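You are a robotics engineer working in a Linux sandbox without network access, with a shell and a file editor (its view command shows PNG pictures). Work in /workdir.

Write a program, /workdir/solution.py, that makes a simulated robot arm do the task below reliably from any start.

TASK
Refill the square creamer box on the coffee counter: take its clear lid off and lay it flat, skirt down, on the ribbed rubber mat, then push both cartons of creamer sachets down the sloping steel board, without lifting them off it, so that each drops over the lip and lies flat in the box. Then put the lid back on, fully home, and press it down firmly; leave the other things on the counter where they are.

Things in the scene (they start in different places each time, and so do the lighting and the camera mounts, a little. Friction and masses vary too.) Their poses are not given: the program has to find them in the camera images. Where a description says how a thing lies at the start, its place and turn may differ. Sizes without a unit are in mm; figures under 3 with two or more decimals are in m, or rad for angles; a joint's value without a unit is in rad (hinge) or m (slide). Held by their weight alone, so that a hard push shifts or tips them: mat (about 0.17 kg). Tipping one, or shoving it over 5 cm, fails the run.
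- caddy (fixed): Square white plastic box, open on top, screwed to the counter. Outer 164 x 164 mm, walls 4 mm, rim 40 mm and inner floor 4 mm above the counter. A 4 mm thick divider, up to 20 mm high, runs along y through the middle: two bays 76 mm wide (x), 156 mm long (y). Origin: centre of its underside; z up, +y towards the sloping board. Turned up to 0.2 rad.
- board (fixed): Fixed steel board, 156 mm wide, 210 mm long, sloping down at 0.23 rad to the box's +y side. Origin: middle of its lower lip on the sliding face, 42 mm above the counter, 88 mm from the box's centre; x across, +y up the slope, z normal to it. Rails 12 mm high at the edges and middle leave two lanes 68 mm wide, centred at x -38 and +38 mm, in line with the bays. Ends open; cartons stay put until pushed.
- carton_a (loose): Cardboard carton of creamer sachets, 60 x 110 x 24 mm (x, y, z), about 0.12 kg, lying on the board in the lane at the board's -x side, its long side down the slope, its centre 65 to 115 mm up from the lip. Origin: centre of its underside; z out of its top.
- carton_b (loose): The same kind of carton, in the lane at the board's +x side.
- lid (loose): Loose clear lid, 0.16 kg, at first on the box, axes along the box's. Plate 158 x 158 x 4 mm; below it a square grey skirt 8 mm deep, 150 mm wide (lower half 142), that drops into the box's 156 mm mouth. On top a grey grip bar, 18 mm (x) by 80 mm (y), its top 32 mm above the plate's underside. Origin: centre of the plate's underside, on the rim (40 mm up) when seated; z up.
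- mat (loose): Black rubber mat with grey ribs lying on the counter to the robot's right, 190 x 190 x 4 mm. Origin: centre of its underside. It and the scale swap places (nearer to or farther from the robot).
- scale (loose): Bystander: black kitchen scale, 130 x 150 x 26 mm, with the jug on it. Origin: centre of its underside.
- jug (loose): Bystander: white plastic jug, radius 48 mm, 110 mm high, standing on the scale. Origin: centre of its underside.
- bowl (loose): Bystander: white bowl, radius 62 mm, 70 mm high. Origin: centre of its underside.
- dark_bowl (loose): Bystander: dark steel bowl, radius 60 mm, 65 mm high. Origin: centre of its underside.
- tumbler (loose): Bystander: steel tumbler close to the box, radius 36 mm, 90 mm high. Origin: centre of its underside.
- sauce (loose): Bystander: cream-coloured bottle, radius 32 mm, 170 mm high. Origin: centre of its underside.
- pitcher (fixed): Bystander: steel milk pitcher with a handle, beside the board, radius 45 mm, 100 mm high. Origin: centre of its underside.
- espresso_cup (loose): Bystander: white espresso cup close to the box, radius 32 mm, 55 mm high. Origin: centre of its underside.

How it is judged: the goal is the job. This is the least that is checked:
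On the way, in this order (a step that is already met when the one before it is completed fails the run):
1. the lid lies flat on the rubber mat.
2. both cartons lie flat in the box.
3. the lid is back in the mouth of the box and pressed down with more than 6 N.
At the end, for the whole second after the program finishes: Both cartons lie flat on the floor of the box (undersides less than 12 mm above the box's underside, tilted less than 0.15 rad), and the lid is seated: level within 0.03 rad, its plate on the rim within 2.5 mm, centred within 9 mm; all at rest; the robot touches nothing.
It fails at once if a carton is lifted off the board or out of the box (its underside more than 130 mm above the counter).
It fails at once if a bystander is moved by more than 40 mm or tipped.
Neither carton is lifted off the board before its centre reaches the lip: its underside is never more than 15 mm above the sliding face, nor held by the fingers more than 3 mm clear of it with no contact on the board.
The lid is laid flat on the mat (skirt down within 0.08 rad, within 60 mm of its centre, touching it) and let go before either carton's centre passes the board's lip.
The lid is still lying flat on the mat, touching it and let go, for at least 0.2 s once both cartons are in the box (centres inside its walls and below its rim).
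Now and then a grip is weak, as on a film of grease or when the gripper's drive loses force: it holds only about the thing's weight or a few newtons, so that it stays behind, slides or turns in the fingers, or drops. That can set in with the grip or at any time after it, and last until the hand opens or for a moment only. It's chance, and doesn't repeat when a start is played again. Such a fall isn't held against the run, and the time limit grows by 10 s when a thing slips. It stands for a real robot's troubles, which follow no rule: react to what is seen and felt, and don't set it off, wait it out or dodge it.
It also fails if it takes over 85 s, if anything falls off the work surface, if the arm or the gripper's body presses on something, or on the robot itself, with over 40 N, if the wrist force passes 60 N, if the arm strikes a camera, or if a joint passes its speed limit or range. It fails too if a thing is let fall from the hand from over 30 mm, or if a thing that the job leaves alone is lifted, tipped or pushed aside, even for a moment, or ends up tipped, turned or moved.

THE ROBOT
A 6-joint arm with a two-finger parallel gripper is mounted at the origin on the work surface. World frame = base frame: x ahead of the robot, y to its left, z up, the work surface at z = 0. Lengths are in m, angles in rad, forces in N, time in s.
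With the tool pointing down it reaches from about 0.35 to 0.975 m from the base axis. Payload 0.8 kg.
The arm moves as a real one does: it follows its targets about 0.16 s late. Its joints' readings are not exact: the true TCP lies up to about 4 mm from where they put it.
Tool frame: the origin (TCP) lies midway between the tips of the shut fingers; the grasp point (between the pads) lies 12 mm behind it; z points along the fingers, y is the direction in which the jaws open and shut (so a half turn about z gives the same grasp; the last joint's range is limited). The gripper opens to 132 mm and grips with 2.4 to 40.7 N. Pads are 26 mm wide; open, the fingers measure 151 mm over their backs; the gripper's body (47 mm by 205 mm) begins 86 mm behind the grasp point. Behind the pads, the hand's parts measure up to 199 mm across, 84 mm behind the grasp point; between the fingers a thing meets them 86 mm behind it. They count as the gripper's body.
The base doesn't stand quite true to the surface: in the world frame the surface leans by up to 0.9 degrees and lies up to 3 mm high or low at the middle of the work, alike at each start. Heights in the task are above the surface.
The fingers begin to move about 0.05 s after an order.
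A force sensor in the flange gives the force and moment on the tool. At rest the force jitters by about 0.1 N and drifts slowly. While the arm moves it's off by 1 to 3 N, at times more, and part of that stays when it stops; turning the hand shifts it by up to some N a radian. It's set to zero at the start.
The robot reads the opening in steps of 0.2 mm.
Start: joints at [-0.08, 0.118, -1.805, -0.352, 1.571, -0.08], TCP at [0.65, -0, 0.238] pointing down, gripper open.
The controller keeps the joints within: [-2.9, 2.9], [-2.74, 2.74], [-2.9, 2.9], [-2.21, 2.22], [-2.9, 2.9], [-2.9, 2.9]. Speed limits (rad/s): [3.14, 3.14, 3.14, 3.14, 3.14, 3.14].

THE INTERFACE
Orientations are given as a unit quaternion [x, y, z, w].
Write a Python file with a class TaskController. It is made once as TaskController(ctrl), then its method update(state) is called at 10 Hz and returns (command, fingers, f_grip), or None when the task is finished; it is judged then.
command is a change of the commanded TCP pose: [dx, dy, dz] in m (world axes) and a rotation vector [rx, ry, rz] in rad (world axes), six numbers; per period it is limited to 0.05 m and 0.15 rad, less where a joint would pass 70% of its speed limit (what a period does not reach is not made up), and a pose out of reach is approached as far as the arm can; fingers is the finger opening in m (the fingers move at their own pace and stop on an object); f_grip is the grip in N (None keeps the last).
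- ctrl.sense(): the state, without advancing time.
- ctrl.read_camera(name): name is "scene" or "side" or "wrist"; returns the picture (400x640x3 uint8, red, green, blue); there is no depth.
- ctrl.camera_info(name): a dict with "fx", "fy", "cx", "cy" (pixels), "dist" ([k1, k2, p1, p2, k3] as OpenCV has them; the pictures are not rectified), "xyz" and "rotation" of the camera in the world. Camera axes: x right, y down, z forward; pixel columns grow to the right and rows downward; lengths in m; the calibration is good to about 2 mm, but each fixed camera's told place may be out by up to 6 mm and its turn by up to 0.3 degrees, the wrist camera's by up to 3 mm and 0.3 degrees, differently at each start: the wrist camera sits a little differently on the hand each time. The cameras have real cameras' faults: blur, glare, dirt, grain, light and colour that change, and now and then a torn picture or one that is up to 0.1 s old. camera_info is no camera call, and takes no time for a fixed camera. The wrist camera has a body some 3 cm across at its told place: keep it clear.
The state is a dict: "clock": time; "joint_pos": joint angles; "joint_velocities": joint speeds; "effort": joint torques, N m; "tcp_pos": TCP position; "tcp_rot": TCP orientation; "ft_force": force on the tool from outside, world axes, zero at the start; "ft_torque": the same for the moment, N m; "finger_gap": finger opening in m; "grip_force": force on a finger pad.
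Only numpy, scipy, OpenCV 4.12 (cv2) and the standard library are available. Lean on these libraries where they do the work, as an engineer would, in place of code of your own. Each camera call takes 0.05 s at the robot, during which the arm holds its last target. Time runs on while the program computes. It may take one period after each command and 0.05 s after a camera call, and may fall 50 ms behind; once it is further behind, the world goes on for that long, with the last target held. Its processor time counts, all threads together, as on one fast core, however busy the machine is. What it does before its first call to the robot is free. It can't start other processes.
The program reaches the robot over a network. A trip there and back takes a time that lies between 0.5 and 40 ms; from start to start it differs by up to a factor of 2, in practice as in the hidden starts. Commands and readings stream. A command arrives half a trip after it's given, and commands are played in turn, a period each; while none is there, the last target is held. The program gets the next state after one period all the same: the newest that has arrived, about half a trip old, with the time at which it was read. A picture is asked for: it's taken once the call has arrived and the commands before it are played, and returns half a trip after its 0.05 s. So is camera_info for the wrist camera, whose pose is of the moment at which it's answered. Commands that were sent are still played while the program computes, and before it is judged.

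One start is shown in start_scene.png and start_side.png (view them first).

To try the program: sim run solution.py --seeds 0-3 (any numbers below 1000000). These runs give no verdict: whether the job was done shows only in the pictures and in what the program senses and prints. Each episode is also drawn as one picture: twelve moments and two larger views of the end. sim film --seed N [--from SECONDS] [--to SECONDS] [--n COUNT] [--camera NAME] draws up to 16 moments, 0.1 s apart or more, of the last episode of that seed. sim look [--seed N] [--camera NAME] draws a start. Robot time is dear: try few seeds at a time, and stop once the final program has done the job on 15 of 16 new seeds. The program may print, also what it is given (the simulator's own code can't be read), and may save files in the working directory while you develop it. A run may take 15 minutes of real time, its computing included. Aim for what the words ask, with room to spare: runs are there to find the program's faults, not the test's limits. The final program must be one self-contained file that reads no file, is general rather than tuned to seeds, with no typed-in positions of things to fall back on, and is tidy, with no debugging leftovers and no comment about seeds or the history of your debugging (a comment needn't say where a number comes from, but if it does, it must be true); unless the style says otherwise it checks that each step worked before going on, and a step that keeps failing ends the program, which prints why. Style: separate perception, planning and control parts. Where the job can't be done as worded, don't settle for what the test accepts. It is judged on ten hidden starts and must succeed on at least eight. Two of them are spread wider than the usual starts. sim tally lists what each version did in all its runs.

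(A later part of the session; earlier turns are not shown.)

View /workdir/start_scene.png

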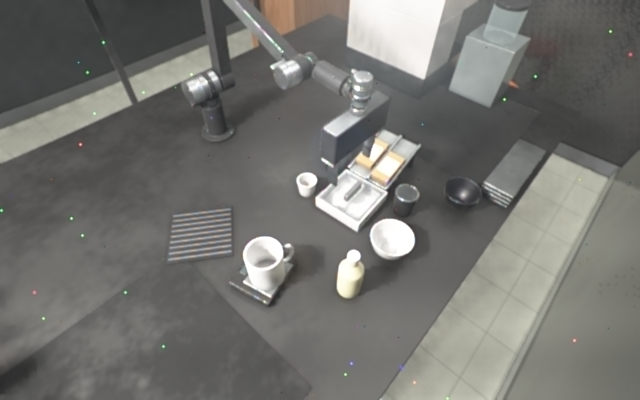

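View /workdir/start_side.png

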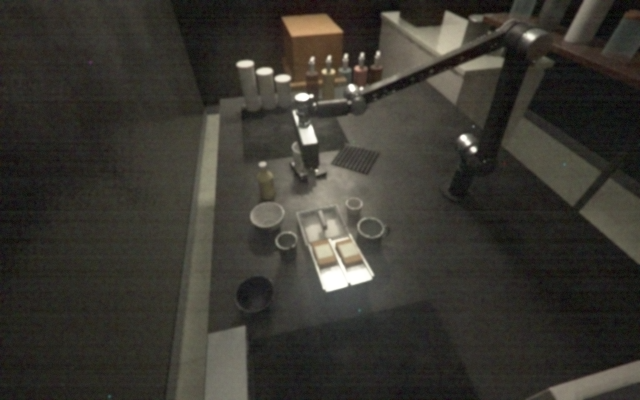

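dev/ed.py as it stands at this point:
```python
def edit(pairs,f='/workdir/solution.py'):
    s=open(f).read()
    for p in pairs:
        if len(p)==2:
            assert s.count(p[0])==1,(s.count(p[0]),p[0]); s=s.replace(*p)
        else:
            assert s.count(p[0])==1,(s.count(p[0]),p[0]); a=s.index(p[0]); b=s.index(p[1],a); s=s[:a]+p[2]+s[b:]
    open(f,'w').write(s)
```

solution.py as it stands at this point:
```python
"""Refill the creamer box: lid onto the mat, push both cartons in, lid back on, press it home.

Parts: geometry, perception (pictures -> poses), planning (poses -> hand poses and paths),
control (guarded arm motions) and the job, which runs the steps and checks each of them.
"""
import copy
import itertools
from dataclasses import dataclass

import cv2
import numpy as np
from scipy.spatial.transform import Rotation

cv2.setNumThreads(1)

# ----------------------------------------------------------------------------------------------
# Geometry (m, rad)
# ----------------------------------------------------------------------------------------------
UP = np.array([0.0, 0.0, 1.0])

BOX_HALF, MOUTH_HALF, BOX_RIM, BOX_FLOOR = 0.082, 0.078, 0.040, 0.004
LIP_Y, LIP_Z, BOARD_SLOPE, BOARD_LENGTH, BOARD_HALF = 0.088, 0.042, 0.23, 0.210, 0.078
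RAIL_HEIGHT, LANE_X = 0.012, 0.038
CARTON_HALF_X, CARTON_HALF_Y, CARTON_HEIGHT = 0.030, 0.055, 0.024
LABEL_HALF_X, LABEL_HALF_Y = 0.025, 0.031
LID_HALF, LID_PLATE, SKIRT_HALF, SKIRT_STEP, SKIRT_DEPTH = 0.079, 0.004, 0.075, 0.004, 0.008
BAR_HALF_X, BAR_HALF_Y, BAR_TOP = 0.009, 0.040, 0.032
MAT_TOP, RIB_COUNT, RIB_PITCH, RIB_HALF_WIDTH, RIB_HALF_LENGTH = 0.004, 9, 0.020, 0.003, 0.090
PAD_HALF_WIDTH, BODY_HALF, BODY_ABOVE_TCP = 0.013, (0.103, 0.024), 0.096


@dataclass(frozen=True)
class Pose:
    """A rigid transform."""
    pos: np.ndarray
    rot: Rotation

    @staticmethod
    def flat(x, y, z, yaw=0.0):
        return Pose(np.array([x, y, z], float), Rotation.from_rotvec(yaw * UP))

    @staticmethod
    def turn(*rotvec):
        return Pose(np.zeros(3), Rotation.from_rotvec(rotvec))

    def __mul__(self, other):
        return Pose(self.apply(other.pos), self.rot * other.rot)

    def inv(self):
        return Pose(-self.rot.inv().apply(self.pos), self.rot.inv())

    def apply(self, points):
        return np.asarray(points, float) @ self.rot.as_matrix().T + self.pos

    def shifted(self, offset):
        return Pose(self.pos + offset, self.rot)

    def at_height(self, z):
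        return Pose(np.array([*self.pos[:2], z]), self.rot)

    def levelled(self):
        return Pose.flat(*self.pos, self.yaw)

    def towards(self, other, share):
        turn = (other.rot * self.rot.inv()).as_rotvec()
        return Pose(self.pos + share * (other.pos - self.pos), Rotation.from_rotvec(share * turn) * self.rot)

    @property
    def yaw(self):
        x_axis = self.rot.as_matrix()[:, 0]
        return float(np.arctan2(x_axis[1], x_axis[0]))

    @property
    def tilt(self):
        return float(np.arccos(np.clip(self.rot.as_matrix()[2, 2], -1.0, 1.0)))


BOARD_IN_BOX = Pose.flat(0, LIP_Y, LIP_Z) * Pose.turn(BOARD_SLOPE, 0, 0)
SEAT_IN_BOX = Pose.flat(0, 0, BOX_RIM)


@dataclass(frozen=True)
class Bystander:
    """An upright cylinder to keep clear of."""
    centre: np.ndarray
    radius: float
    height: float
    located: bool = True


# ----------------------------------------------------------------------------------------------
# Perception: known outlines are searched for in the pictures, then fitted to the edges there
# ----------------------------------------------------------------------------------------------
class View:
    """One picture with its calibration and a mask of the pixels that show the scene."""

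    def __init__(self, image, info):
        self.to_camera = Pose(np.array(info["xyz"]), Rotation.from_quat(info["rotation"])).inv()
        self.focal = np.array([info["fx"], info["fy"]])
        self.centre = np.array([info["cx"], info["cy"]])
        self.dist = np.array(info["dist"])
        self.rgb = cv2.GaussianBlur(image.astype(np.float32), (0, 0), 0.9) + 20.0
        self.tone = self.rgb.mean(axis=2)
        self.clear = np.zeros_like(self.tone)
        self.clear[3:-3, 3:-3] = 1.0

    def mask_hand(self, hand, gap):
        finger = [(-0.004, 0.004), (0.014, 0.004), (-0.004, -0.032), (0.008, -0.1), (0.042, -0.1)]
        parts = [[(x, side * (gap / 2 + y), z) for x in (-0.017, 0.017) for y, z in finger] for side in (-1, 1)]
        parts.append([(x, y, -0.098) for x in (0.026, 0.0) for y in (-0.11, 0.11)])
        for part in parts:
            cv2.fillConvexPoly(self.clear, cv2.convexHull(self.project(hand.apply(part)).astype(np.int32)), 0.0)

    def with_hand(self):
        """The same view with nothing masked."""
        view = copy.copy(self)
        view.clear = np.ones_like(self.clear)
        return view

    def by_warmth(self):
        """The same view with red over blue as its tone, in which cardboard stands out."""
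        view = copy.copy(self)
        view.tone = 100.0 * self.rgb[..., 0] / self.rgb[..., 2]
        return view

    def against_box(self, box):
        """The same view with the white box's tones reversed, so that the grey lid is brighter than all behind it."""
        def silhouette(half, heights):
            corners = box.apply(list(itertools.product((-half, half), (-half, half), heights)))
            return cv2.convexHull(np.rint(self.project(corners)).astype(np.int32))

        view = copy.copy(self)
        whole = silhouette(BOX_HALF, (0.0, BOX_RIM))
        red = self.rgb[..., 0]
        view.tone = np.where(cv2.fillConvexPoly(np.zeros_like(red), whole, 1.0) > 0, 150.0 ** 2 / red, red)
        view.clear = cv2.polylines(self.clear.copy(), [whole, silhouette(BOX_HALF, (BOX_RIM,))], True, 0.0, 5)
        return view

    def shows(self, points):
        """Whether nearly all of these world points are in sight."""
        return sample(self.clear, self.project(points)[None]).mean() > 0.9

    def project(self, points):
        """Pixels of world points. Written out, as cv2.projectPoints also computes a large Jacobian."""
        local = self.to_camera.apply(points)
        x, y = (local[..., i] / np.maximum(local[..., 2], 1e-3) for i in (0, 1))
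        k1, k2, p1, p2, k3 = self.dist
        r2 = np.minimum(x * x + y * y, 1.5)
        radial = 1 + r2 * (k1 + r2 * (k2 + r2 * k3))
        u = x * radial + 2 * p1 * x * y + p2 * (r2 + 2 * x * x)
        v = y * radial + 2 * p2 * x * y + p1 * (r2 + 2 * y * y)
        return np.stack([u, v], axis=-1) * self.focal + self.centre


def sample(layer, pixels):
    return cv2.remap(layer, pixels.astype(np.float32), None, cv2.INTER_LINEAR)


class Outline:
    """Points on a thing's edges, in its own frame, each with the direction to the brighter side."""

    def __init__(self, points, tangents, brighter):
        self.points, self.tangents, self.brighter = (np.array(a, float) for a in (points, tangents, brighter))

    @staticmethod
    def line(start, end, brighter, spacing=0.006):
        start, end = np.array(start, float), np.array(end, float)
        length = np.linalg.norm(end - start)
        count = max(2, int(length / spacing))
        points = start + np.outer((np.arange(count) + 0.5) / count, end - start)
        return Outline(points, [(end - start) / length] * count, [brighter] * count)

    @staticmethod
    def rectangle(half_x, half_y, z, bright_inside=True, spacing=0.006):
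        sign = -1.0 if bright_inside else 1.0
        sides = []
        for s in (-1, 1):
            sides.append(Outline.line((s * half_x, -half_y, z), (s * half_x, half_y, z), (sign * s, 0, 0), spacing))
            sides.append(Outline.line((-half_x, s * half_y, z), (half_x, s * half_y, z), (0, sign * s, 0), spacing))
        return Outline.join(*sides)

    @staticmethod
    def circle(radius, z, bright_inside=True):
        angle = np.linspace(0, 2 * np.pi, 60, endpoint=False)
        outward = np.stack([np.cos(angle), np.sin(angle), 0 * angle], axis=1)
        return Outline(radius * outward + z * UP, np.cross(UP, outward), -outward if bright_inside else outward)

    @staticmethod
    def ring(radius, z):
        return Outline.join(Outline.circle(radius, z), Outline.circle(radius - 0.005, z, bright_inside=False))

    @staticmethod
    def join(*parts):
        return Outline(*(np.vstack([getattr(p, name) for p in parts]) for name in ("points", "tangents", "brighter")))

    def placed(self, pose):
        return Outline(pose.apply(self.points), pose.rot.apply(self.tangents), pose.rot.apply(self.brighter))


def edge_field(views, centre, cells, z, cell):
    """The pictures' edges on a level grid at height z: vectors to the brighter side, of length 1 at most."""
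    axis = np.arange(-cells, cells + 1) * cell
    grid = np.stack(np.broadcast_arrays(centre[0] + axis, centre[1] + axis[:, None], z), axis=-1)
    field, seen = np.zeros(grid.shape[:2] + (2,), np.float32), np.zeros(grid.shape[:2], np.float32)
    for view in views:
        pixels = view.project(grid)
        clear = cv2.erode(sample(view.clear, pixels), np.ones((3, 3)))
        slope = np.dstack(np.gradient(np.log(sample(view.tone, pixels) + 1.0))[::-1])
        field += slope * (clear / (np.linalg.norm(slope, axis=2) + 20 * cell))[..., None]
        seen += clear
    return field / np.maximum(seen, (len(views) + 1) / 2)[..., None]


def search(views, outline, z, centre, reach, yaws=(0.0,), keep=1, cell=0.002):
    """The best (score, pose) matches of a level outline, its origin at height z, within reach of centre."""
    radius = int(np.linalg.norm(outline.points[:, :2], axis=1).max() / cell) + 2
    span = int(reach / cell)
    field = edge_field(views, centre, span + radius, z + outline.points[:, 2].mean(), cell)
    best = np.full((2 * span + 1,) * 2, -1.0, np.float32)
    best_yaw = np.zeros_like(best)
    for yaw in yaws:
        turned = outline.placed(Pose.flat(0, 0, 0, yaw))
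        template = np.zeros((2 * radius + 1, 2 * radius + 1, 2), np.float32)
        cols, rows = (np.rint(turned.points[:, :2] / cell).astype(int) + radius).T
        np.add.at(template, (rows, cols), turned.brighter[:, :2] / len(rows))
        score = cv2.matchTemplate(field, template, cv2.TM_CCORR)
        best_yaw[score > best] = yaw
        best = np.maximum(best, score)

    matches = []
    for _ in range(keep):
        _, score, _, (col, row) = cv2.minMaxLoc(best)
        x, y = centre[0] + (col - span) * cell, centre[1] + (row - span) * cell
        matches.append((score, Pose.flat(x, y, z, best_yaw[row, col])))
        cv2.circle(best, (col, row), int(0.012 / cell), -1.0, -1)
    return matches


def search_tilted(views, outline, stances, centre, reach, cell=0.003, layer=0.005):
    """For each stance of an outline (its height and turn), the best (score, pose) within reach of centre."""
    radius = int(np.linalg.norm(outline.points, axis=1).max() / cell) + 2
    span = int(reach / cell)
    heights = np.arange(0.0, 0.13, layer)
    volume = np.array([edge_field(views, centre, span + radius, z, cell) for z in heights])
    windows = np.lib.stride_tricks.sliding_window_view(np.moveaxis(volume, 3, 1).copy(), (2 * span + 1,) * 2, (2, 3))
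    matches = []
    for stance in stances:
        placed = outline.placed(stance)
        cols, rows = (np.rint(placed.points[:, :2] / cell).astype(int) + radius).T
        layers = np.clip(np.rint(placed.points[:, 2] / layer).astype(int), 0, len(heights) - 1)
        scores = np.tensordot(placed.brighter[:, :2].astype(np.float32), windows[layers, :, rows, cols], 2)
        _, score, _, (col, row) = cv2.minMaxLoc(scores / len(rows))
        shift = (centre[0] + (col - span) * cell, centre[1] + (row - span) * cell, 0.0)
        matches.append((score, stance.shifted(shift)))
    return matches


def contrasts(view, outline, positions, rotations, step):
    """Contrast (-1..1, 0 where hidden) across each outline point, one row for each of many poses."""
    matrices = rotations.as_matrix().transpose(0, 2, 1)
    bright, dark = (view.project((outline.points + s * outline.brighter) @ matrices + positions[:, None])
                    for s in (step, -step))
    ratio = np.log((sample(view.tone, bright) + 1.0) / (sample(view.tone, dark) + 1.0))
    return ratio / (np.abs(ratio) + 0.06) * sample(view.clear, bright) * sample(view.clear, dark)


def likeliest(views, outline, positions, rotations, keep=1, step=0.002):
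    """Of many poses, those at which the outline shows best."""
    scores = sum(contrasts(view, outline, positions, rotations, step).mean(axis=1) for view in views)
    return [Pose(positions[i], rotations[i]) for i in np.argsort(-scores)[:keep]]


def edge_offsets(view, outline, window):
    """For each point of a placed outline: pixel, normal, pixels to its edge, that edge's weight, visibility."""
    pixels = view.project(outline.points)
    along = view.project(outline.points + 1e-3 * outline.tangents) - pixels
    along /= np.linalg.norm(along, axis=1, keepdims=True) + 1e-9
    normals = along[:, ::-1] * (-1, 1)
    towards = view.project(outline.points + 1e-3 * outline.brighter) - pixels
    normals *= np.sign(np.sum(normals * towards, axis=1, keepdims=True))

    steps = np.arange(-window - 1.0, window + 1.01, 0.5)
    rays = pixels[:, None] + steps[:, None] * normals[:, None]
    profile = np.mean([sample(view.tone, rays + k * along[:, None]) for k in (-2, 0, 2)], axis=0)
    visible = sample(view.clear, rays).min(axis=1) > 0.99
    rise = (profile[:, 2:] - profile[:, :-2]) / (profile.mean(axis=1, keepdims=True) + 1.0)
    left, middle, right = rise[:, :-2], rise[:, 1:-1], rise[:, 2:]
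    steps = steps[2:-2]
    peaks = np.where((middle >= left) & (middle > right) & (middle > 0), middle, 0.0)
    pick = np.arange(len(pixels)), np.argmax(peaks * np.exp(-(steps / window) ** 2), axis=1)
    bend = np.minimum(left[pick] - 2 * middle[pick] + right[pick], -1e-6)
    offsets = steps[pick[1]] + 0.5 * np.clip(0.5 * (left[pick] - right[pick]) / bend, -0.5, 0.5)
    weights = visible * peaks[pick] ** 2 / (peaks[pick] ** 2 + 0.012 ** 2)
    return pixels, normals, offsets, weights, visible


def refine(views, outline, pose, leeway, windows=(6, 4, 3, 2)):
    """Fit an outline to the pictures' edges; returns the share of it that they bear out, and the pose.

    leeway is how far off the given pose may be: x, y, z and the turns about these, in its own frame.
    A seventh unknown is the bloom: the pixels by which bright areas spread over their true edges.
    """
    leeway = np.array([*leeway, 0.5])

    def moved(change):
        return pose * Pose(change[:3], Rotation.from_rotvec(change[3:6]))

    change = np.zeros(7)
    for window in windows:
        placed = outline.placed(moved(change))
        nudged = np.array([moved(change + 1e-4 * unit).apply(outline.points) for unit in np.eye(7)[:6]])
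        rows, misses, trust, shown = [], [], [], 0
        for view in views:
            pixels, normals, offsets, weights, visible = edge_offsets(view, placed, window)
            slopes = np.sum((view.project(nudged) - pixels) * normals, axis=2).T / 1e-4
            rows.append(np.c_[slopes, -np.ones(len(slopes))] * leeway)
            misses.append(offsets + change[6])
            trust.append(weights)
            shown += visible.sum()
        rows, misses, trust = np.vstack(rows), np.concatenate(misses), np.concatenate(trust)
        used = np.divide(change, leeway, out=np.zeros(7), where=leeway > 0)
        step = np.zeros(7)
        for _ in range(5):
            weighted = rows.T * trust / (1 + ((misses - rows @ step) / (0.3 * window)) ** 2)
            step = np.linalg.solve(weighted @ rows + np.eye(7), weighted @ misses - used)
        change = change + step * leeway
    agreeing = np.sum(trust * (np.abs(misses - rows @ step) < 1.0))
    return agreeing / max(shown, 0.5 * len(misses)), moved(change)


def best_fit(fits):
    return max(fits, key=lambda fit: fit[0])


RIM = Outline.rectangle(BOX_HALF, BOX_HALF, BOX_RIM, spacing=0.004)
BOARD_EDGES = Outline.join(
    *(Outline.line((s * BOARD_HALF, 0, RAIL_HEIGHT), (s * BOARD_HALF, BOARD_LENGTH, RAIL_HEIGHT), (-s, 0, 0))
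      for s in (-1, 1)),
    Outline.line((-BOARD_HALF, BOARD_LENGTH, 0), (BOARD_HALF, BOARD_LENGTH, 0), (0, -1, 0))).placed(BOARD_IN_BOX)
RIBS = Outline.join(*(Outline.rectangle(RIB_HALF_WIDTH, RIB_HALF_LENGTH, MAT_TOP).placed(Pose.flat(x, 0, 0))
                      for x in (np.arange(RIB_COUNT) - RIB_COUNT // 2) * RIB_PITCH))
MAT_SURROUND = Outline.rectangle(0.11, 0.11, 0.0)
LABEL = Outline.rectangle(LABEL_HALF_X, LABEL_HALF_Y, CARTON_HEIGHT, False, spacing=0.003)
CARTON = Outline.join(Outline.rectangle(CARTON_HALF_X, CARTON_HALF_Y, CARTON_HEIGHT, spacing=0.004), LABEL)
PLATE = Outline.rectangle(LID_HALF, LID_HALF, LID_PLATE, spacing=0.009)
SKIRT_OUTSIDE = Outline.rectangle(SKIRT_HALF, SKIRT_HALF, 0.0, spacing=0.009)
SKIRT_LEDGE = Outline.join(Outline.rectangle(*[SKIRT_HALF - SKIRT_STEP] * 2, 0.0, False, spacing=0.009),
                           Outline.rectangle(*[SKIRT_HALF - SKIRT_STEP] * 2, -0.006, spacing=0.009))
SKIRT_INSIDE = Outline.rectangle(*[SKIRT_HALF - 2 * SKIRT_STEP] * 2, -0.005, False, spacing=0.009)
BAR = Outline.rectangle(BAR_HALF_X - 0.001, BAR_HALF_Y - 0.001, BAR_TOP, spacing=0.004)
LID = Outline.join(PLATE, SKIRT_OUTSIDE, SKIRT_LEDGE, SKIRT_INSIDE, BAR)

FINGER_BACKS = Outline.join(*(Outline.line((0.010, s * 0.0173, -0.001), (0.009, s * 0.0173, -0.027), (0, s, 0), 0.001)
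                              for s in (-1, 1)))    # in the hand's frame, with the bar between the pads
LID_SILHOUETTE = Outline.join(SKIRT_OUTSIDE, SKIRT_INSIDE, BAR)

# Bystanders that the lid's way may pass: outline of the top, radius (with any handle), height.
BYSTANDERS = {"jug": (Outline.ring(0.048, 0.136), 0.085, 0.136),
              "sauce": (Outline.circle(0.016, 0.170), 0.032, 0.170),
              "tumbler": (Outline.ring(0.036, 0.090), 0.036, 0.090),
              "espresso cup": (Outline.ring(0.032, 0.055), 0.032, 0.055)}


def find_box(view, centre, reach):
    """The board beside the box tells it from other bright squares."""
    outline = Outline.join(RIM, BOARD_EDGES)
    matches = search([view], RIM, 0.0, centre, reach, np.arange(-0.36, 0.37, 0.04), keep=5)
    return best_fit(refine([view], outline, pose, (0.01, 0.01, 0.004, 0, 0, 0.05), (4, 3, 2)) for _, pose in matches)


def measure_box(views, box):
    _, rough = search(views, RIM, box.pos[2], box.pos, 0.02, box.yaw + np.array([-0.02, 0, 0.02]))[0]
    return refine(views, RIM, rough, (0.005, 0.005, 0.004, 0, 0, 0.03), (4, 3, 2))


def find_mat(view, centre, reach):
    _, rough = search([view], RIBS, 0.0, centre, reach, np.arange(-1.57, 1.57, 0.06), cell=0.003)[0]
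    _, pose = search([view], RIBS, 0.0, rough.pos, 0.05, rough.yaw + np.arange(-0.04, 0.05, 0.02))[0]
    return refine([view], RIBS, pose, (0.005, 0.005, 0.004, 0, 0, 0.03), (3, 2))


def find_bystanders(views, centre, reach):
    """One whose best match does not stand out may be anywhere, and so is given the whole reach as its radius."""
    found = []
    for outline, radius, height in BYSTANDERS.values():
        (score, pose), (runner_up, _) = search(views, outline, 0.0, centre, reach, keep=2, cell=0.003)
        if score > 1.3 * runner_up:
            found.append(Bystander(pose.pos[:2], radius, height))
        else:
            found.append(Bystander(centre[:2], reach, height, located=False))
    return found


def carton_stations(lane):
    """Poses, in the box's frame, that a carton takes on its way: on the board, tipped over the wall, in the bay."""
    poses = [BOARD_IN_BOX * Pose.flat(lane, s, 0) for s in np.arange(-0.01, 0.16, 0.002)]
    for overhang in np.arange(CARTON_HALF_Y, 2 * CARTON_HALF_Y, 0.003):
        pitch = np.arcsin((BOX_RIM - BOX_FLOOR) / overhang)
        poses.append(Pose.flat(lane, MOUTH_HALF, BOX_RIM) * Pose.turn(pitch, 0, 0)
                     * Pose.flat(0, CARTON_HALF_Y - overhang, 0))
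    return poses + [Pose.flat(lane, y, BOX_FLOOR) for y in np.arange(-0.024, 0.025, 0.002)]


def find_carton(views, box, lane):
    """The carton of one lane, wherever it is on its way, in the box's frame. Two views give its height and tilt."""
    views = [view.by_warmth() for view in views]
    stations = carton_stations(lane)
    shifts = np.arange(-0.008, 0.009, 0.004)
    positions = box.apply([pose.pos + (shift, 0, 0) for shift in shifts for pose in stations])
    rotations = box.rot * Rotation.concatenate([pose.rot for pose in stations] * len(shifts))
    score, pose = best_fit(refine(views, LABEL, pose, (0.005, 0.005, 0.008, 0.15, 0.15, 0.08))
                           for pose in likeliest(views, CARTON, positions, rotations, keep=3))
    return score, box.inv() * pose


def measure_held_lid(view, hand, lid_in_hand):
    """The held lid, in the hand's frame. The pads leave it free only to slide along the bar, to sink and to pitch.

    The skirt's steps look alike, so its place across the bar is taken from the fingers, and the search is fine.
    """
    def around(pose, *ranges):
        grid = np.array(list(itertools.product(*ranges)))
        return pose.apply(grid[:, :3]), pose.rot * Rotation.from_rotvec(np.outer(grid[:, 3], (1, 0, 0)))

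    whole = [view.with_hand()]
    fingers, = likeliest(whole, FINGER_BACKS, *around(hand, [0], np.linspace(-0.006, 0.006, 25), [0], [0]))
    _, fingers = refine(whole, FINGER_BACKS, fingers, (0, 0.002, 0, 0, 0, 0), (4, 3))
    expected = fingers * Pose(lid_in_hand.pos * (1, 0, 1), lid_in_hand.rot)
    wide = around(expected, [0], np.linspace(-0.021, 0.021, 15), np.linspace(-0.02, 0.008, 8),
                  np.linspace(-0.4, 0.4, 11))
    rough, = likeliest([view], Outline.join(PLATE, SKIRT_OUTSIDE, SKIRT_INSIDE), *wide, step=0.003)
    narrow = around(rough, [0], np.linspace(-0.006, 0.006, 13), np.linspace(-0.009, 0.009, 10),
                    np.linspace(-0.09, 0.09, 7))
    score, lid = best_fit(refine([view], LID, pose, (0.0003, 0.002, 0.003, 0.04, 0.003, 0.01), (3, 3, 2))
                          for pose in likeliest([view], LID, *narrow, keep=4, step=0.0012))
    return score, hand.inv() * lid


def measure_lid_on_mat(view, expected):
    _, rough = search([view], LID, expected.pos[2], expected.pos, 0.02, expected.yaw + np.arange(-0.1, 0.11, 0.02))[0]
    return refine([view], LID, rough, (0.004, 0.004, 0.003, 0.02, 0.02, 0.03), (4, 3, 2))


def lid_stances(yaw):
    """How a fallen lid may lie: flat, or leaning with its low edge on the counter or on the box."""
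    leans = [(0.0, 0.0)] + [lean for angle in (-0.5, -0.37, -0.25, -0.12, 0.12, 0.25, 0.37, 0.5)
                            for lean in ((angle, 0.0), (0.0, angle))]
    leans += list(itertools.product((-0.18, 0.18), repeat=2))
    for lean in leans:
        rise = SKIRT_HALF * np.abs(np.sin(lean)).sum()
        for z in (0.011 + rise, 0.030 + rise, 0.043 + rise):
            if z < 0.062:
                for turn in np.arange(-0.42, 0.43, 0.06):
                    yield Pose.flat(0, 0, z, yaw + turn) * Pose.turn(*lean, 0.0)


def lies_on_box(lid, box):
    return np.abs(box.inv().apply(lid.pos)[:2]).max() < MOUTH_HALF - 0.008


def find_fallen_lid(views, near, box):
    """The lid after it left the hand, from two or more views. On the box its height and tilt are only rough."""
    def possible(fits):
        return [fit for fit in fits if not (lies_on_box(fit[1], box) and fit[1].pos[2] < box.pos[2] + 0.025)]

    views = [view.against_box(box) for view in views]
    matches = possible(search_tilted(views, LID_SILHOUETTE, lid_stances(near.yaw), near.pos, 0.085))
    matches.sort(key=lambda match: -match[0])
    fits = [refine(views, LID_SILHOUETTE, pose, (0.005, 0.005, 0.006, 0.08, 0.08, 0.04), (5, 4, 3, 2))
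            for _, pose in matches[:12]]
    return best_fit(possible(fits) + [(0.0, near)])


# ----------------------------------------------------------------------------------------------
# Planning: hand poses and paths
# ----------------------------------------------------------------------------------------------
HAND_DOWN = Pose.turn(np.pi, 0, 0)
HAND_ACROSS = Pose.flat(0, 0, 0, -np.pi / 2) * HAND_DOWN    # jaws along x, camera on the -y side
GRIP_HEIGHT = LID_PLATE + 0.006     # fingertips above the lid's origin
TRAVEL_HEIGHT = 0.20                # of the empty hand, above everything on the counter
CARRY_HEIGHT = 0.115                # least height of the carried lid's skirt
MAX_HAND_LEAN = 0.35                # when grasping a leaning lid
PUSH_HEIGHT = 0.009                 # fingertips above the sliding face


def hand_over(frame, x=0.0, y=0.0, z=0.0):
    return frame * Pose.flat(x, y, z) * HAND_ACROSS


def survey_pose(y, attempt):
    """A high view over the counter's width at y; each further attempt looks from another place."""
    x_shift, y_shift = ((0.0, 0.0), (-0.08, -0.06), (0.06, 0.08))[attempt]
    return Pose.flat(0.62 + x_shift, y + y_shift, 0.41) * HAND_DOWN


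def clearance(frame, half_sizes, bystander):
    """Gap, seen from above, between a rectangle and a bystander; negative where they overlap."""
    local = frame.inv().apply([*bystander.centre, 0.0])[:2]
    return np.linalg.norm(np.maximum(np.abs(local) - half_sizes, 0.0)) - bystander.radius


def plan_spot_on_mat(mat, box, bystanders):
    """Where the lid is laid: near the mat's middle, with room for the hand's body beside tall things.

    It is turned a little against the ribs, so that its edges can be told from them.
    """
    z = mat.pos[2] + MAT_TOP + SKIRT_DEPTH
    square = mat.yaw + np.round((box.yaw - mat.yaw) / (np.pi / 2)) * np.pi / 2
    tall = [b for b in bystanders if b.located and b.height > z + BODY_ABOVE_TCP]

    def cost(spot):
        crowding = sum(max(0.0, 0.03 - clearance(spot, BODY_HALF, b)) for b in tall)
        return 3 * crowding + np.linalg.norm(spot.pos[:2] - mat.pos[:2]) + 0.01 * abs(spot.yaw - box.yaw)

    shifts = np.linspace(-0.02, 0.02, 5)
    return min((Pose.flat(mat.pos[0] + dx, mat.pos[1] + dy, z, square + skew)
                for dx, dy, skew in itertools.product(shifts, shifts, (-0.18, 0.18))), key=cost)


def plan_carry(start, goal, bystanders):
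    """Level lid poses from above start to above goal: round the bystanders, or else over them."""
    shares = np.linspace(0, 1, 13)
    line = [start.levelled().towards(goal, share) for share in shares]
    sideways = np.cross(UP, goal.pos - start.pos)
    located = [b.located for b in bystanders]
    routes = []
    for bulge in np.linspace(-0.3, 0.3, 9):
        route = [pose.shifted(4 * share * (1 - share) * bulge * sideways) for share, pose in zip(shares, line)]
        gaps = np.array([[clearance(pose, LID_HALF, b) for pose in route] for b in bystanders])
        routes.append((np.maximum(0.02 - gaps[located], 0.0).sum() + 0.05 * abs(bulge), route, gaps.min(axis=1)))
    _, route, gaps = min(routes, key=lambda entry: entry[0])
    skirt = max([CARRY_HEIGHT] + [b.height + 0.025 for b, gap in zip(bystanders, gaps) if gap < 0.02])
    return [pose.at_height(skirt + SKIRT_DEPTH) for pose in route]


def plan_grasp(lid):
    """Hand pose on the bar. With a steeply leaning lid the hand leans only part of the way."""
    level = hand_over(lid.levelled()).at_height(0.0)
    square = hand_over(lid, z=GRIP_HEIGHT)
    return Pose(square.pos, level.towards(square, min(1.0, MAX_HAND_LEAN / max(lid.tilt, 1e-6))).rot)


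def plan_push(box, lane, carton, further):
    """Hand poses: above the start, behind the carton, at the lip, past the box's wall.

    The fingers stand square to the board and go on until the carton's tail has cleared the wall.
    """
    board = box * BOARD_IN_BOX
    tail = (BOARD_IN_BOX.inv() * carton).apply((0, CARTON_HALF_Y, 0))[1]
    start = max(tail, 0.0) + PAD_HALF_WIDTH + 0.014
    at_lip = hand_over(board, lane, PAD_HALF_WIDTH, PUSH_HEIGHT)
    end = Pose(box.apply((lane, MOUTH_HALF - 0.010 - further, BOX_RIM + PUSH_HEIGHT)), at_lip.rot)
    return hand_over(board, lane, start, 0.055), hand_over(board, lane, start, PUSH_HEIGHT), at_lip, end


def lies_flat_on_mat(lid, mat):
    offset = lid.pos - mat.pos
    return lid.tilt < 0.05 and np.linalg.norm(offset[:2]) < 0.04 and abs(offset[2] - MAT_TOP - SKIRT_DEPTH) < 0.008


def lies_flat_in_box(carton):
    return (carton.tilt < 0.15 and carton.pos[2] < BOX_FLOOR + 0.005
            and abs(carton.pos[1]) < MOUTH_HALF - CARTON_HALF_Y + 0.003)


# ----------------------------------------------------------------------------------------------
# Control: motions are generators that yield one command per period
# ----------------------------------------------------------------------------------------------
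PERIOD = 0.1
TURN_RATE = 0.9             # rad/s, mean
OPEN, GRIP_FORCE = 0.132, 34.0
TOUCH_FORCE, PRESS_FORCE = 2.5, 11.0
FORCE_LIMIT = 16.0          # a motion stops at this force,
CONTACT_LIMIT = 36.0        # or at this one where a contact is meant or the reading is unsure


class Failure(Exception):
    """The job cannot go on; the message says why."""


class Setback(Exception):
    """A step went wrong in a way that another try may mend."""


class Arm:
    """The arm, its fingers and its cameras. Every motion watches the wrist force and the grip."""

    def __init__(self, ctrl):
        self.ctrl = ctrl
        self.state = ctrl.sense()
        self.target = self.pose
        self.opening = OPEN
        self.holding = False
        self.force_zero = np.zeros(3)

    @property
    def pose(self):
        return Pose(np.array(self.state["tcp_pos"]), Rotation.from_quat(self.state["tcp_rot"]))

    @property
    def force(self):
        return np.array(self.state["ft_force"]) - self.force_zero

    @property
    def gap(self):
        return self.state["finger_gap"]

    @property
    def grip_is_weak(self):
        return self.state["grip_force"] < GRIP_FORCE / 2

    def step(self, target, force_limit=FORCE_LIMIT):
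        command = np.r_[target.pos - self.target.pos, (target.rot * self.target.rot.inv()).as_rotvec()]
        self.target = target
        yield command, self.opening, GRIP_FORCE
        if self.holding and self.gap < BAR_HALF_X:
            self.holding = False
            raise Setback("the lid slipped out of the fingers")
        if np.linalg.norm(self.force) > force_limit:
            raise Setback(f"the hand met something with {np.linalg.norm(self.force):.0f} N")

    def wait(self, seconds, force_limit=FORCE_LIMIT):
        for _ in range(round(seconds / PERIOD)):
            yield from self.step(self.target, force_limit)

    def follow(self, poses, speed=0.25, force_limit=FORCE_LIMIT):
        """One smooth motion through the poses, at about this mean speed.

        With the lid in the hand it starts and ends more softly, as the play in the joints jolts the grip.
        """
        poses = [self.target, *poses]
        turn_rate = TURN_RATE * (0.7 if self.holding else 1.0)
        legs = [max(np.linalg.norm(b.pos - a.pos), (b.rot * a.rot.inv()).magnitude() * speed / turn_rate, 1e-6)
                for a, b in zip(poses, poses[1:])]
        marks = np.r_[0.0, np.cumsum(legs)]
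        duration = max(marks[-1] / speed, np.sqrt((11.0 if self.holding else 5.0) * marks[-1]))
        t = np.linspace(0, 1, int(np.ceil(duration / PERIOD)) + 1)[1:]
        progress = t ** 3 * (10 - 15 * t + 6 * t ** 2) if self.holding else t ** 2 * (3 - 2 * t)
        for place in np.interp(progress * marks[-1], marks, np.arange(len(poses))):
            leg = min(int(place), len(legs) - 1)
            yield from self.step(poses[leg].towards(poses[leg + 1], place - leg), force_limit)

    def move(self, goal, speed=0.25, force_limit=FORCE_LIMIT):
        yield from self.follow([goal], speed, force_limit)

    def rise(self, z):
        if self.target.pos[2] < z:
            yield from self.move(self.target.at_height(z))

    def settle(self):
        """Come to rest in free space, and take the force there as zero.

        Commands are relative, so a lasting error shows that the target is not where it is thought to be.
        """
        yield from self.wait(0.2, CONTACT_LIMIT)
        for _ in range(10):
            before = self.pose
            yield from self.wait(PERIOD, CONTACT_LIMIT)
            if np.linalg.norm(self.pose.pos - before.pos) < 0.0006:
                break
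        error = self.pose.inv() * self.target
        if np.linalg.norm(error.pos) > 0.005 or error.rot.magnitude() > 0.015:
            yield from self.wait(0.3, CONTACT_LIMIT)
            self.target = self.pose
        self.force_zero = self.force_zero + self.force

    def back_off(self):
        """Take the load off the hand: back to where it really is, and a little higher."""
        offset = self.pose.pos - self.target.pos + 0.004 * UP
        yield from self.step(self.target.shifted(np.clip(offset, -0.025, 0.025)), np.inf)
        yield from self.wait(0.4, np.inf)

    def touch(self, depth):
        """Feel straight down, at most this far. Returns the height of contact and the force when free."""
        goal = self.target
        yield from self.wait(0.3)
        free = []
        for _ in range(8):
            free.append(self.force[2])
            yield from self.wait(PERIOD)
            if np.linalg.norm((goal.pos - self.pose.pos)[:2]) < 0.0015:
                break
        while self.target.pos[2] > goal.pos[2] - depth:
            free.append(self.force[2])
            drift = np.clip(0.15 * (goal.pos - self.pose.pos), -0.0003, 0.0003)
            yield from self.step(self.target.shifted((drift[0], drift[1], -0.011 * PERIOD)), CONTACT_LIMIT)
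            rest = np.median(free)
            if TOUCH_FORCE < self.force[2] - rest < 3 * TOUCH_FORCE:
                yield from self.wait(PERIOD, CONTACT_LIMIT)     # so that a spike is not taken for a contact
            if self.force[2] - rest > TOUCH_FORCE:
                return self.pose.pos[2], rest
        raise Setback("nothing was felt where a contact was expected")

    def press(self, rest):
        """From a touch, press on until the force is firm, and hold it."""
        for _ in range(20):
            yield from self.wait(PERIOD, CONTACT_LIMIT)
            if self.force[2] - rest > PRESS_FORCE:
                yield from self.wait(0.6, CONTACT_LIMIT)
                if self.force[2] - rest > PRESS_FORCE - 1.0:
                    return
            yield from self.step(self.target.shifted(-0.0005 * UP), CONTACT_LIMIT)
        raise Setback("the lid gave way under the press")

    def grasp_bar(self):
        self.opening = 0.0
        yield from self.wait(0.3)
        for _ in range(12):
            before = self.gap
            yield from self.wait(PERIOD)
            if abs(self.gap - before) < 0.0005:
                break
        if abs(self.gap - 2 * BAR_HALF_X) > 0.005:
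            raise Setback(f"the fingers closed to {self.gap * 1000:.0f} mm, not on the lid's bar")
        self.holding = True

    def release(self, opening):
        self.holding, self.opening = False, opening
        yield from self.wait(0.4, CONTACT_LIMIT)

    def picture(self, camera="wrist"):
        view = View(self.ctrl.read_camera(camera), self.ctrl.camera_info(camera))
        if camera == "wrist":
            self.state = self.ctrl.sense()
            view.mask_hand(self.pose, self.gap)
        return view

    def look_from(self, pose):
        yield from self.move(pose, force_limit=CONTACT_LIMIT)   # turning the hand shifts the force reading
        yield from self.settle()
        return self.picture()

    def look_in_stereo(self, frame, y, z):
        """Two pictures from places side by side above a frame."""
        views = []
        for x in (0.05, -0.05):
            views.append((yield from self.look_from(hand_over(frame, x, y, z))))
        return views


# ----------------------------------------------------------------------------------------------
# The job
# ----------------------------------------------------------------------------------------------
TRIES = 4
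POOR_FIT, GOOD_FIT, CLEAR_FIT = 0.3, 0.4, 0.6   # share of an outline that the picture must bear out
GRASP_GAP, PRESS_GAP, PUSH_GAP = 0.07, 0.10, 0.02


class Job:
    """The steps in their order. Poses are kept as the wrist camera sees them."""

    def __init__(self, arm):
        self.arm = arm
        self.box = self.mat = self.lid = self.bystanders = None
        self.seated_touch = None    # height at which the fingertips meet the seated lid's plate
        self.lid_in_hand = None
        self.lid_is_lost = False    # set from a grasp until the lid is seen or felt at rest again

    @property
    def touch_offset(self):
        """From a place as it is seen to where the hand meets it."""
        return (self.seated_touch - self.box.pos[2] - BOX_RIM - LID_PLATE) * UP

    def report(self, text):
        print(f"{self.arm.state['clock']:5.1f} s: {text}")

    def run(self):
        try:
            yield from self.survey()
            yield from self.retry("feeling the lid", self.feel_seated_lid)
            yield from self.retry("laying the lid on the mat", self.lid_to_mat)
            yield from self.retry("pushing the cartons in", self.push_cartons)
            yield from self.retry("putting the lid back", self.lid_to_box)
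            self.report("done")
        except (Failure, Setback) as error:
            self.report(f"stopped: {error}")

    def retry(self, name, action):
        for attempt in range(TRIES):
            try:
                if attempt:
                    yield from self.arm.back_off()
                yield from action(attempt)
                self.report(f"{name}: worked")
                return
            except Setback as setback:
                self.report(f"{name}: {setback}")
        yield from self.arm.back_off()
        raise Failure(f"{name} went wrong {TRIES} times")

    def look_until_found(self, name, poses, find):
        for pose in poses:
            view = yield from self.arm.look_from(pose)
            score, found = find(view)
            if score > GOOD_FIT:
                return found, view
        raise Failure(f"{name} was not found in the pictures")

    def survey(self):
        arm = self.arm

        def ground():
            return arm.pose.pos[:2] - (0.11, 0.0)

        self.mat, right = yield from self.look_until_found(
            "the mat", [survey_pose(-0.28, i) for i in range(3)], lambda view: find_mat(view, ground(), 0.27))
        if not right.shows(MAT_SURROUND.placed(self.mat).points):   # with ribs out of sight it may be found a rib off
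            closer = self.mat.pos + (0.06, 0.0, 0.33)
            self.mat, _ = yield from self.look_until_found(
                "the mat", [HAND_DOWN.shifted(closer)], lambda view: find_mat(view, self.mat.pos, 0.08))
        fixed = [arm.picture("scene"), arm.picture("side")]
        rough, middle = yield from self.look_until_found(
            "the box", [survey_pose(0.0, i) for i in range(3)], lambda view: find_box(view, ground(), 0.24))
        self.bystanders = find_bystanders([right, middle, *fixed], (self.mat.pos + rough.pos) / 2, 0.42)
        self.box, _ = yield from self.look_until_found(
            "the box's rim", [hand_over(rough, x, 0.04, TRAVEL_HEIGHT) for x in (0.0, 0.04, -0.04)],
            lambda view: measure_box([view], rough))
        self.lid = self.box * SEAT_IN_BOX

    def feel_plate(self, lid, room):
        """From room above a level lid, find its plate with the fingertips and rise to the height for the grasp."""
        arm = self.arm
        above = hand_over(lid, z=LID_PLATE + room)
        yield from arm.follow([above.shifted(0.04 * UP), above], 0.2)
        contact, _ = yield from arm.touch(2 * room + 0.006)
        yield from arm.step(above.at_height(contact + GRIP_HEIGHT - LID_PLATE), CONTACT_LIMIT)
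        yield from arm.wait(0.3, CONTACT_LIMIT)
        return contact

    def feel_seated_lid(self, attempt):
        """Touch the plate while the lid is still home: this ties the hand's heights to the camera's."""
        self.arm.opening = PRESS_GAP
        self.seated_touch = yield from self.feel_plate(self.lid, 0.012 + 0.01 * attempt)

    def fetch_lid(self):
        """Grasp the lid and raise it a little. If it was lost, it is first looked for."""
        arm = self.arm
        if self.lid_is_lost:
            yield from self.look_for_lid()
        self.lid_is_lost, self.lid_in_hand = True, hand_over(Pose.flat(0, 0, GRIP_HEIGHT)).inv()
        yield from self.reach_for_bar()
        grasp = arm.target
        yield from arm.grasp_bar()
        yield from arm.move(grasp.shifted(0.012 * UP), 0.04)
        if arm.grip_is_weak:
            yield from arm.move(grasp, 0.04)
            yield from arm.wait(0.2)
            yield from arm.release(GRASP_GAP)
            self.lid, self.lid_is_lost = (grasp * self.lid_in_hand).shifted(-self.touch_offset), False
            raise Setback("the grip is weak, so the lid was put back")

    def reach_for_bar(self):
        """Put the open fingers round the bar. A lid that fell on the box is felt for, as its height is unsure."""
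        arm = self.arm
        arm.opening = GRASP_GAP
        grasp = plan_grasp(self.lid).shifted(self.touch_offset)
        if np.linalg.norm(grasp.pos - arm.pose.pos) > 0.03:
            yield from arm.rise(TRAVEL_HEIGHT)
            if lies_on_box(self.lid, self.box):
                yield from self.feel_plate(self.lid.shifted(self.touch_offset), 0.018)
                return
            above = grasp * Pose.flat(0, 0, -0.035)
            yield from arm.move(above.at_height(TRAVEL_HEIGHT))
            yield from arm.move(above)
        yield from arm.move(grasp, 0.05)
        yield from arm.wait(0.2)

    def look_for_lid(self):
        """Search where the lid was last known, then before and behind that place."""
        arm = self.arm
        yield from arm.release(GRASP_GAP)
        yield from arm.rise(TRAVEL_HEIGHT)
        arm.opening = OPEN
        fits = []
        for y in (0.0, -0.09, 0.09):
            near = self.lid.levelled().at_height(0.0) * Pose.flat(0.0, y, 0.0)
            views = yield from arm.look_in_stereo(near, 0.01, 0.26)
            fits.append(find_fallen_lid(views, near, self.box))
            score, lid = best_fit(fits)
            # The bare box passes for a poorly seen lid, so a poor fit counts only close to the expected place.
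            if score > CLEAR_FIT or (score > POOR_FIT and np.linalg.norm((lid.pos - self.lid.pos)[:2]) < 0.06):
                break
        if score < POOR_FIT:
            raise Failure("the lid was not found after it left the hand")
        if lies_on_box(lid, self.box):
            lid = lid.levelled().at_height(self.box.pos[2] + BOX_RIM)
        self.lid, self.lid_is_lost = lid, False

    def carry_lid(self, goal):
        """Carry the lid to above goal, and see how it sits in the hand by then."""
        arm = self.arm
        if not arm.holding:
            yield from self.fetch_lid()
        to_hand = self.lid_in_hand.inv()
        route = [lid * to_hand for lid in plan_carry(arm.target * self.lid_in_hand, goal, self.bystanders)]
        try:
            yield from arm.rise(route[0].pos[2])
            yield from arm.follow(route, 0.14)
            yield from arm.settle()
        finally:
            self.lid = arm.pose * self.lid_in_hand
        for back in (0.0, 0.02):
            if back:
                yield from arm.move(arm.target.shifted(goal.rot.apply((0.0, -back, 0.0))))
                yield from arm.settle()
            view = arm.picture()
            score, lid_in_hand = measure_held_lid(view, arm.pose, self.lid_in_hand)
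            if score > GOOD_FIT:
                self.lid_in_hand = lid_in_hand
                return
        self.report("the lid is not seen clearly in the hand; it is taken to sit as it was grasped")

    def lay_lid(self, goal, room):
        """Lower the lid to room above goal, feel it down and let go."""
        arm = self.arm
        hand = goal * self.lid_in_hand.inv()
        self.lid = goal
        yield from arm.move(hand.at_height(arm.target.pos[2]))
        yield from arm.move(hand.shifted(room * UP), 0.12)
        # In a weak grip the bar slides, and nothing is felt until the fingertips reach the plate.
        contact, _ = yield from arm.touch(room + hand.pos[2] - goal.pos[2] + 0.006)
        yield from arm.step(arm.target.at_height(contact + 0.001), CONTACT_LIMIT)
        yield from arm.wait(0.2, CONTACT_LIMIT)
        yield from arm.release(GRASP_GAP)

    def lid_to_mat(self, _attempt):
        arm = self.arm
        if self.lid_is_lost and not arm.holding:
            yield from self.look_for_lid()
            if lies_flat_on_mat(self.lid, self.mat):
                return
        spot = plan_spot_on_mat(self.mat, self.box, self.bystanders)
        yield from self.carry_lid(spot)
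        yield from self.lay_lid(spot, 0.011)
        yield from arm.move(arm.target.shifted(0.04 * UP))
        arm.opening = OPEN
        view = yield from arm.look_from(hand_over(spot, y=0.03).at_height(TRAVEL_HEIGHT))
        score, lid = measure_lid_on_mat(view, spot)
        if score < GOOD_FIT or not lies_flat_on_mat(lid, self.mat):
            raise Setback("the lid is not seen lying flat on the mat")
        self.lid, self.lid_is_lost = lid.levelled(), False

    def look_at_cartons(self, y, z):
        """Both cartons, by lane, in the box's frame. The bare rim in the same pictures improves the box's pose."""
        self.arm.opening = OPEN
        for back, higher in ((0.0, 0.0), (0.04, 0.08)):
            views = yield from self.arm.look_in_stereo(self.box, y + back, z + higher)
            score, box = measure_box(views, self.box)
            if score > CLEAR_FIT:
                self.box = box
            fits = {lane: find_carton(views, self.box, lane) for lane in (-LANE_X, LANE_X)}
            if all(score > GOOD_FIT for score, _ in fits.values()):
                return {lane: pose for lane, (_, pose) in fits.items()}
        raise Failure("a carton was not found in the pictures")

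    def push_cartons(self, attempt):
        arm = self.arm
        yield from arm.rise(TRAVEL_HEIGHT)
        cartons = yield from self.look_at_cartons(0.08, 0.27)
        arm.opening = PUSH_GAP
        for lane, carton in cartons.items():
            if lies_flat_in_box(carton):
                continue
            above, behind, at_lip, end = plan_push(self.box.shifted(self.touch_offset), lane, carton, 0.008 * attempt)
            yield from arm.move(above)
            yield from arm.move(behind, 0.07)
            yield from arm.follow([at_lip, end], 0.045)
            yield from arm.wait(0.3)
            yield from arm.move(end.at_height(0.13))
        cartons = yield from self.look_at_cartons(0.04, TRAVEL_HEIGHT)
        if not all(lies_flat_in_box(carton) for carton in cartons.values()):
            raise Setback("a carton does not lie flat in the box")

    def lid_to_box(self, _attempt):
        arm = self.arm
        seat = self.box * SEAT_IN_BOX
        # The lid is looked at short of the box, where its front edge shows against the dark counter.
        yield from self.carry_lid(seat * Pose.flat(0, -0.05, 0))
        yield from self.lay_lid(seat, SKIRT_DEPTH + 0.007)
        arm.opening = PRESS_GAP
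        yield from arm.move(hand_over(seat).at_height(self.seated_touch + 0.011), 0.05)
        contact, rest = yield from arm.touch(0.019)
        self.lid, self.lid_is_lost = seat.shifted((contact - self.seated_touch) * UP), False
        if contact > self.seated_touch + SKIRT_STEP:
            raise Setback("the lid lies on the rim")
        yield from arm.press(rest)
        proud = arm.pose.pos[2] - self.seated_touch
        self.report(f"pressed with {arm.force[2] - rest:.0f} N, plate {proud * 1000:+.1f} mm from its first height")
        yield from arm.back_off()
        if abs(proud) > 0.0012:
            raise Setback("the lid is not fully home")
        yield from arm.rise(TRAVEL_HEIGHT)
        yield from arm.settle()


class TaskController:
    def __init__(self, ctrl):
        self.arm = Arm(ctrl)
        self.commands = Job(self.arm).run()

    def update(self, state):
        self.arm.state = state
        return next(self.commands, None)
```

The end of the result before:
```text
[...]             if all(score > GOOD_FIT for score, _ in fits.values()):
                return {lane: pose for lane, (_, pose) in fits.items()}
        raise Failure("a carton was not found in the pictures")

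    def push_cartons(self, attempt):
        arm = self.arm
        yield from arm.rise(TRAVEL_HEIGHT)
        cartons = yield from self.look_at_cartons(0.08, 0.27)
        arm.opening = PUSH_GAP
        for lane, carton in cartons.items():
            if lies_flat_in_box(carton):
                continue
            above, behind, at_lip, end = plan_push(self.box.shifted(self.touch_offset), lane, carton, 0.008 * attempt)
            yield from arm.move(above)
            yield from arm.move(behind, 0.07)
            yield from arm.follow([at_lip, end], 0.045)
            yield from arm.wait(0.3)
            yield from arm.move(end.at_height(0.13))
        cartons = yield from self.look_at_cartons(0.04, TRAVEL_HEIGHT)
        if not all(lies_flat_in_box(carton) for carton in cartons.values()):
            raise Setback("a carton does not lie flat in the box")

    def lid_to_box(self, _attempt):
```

```bash
cd /workdir/dev; python3 - <<'E'
from ed import edit
edit([('''    return (carton.tilt < 0.15''','''    """A propped carton shows most surely by its height; the measured tilt is rough."""
    return (carton.tilt < 0.18''')])
E
cd ..; sim run solution.py --seeds 100-107 | grep -v -e 'printed:' -e ': worked' | sed 's/(forces smoothed.*limit)//'
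```

```text
seed 100: ran (67.61 s, 1.07 s of it while the program computed)
  peaks : {'wrist_N': 13.42, 'joint_speed': 0.44}
     50.7 s: putting the lid back: the grip is weak, so the lid was put back
     64.3 s: pressed with 13 N, plate +0.0 mm from its first height
     66.3 s: done
seed 101: ran (60.97 s, 0.97 s of it while the program computed)
  peaks : {'wrist_N': 14.11, 'joint_speed': 0.51}
     57.7 s: pressed with 13 N, plate -0.3 mm from its first height
     59.7 s: done
seed 102: ran (60.18 s, 0.96 s of it while the program computed)
  peaks : {'wrist_N': 14.49, 'joint_speed': 0.47}
     56.9 s: pressed with 10 N, plate +0.1 mm from its first height
     58.9 s: done
seed 103: ran (61.12 s, 0.96 s of it while the program computed)
  peaks : {'wrist_N': 17.21, 'joint_speed': 0.49}
     57.8 s: pressed with 13 N, plate -0.3 mm from its first height
     59.8 s: done
seed 104: ran (65.1 s, 0.95 s of it while the program computed)
  peaks : {'wrist_N': 13.1, 'joint_speed': 0.48}
     61.8 s: pressed with 12 N, plate -0.1 mm from its first height
     63.8 s: done
seed 105: ran (66.4 s, 1.07 s of it while the program computed)
  peaks : {'wrist_N': 14.92, 'joint_speed': 0.41}
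     63.1 s: pressed with 12 N, plate -0.1 mm from its first height
     65.1 s: done
seed 106: ran (65.03 s, 1.07 s of it while the program computed)
  peaks : {'wrist_N': 17.54, 'joint_speed': 0.44}
     61.7 s: pressed with 16 N, plate -0.1 mm from its first height
     63.7 s: done
seed 107: ran (59.91 s, 0.95 s of it while the program computed)
  peaks : {'wrist_N': 15.92, 'joint_speed': 0.39}
     56.6 s: pressed with 12 N, plate -0.1 mm from its first height
     58.6 s: done
seed 100 drawn, picture: /workdir/pics/film_40_100.png
seed 101 drawn, picture: /workdir/pics/film_40_101.png
seed 102 drawn, picture: /workdir/pics/film_40_102.png
seed 103 drawn, picture: /workdir/pics/film_40_103.png
seed 104 drawn, picture: /workdir/pics/film_40_104.png
seed 105 drawn, picture: /workdir/pics/film_40_105.png
seed 106 drawn, picture: /workdir/pics/film_40_106.png
seed 107 drawn, picture: /workdir/pics/film_40_107.png
8 run
```

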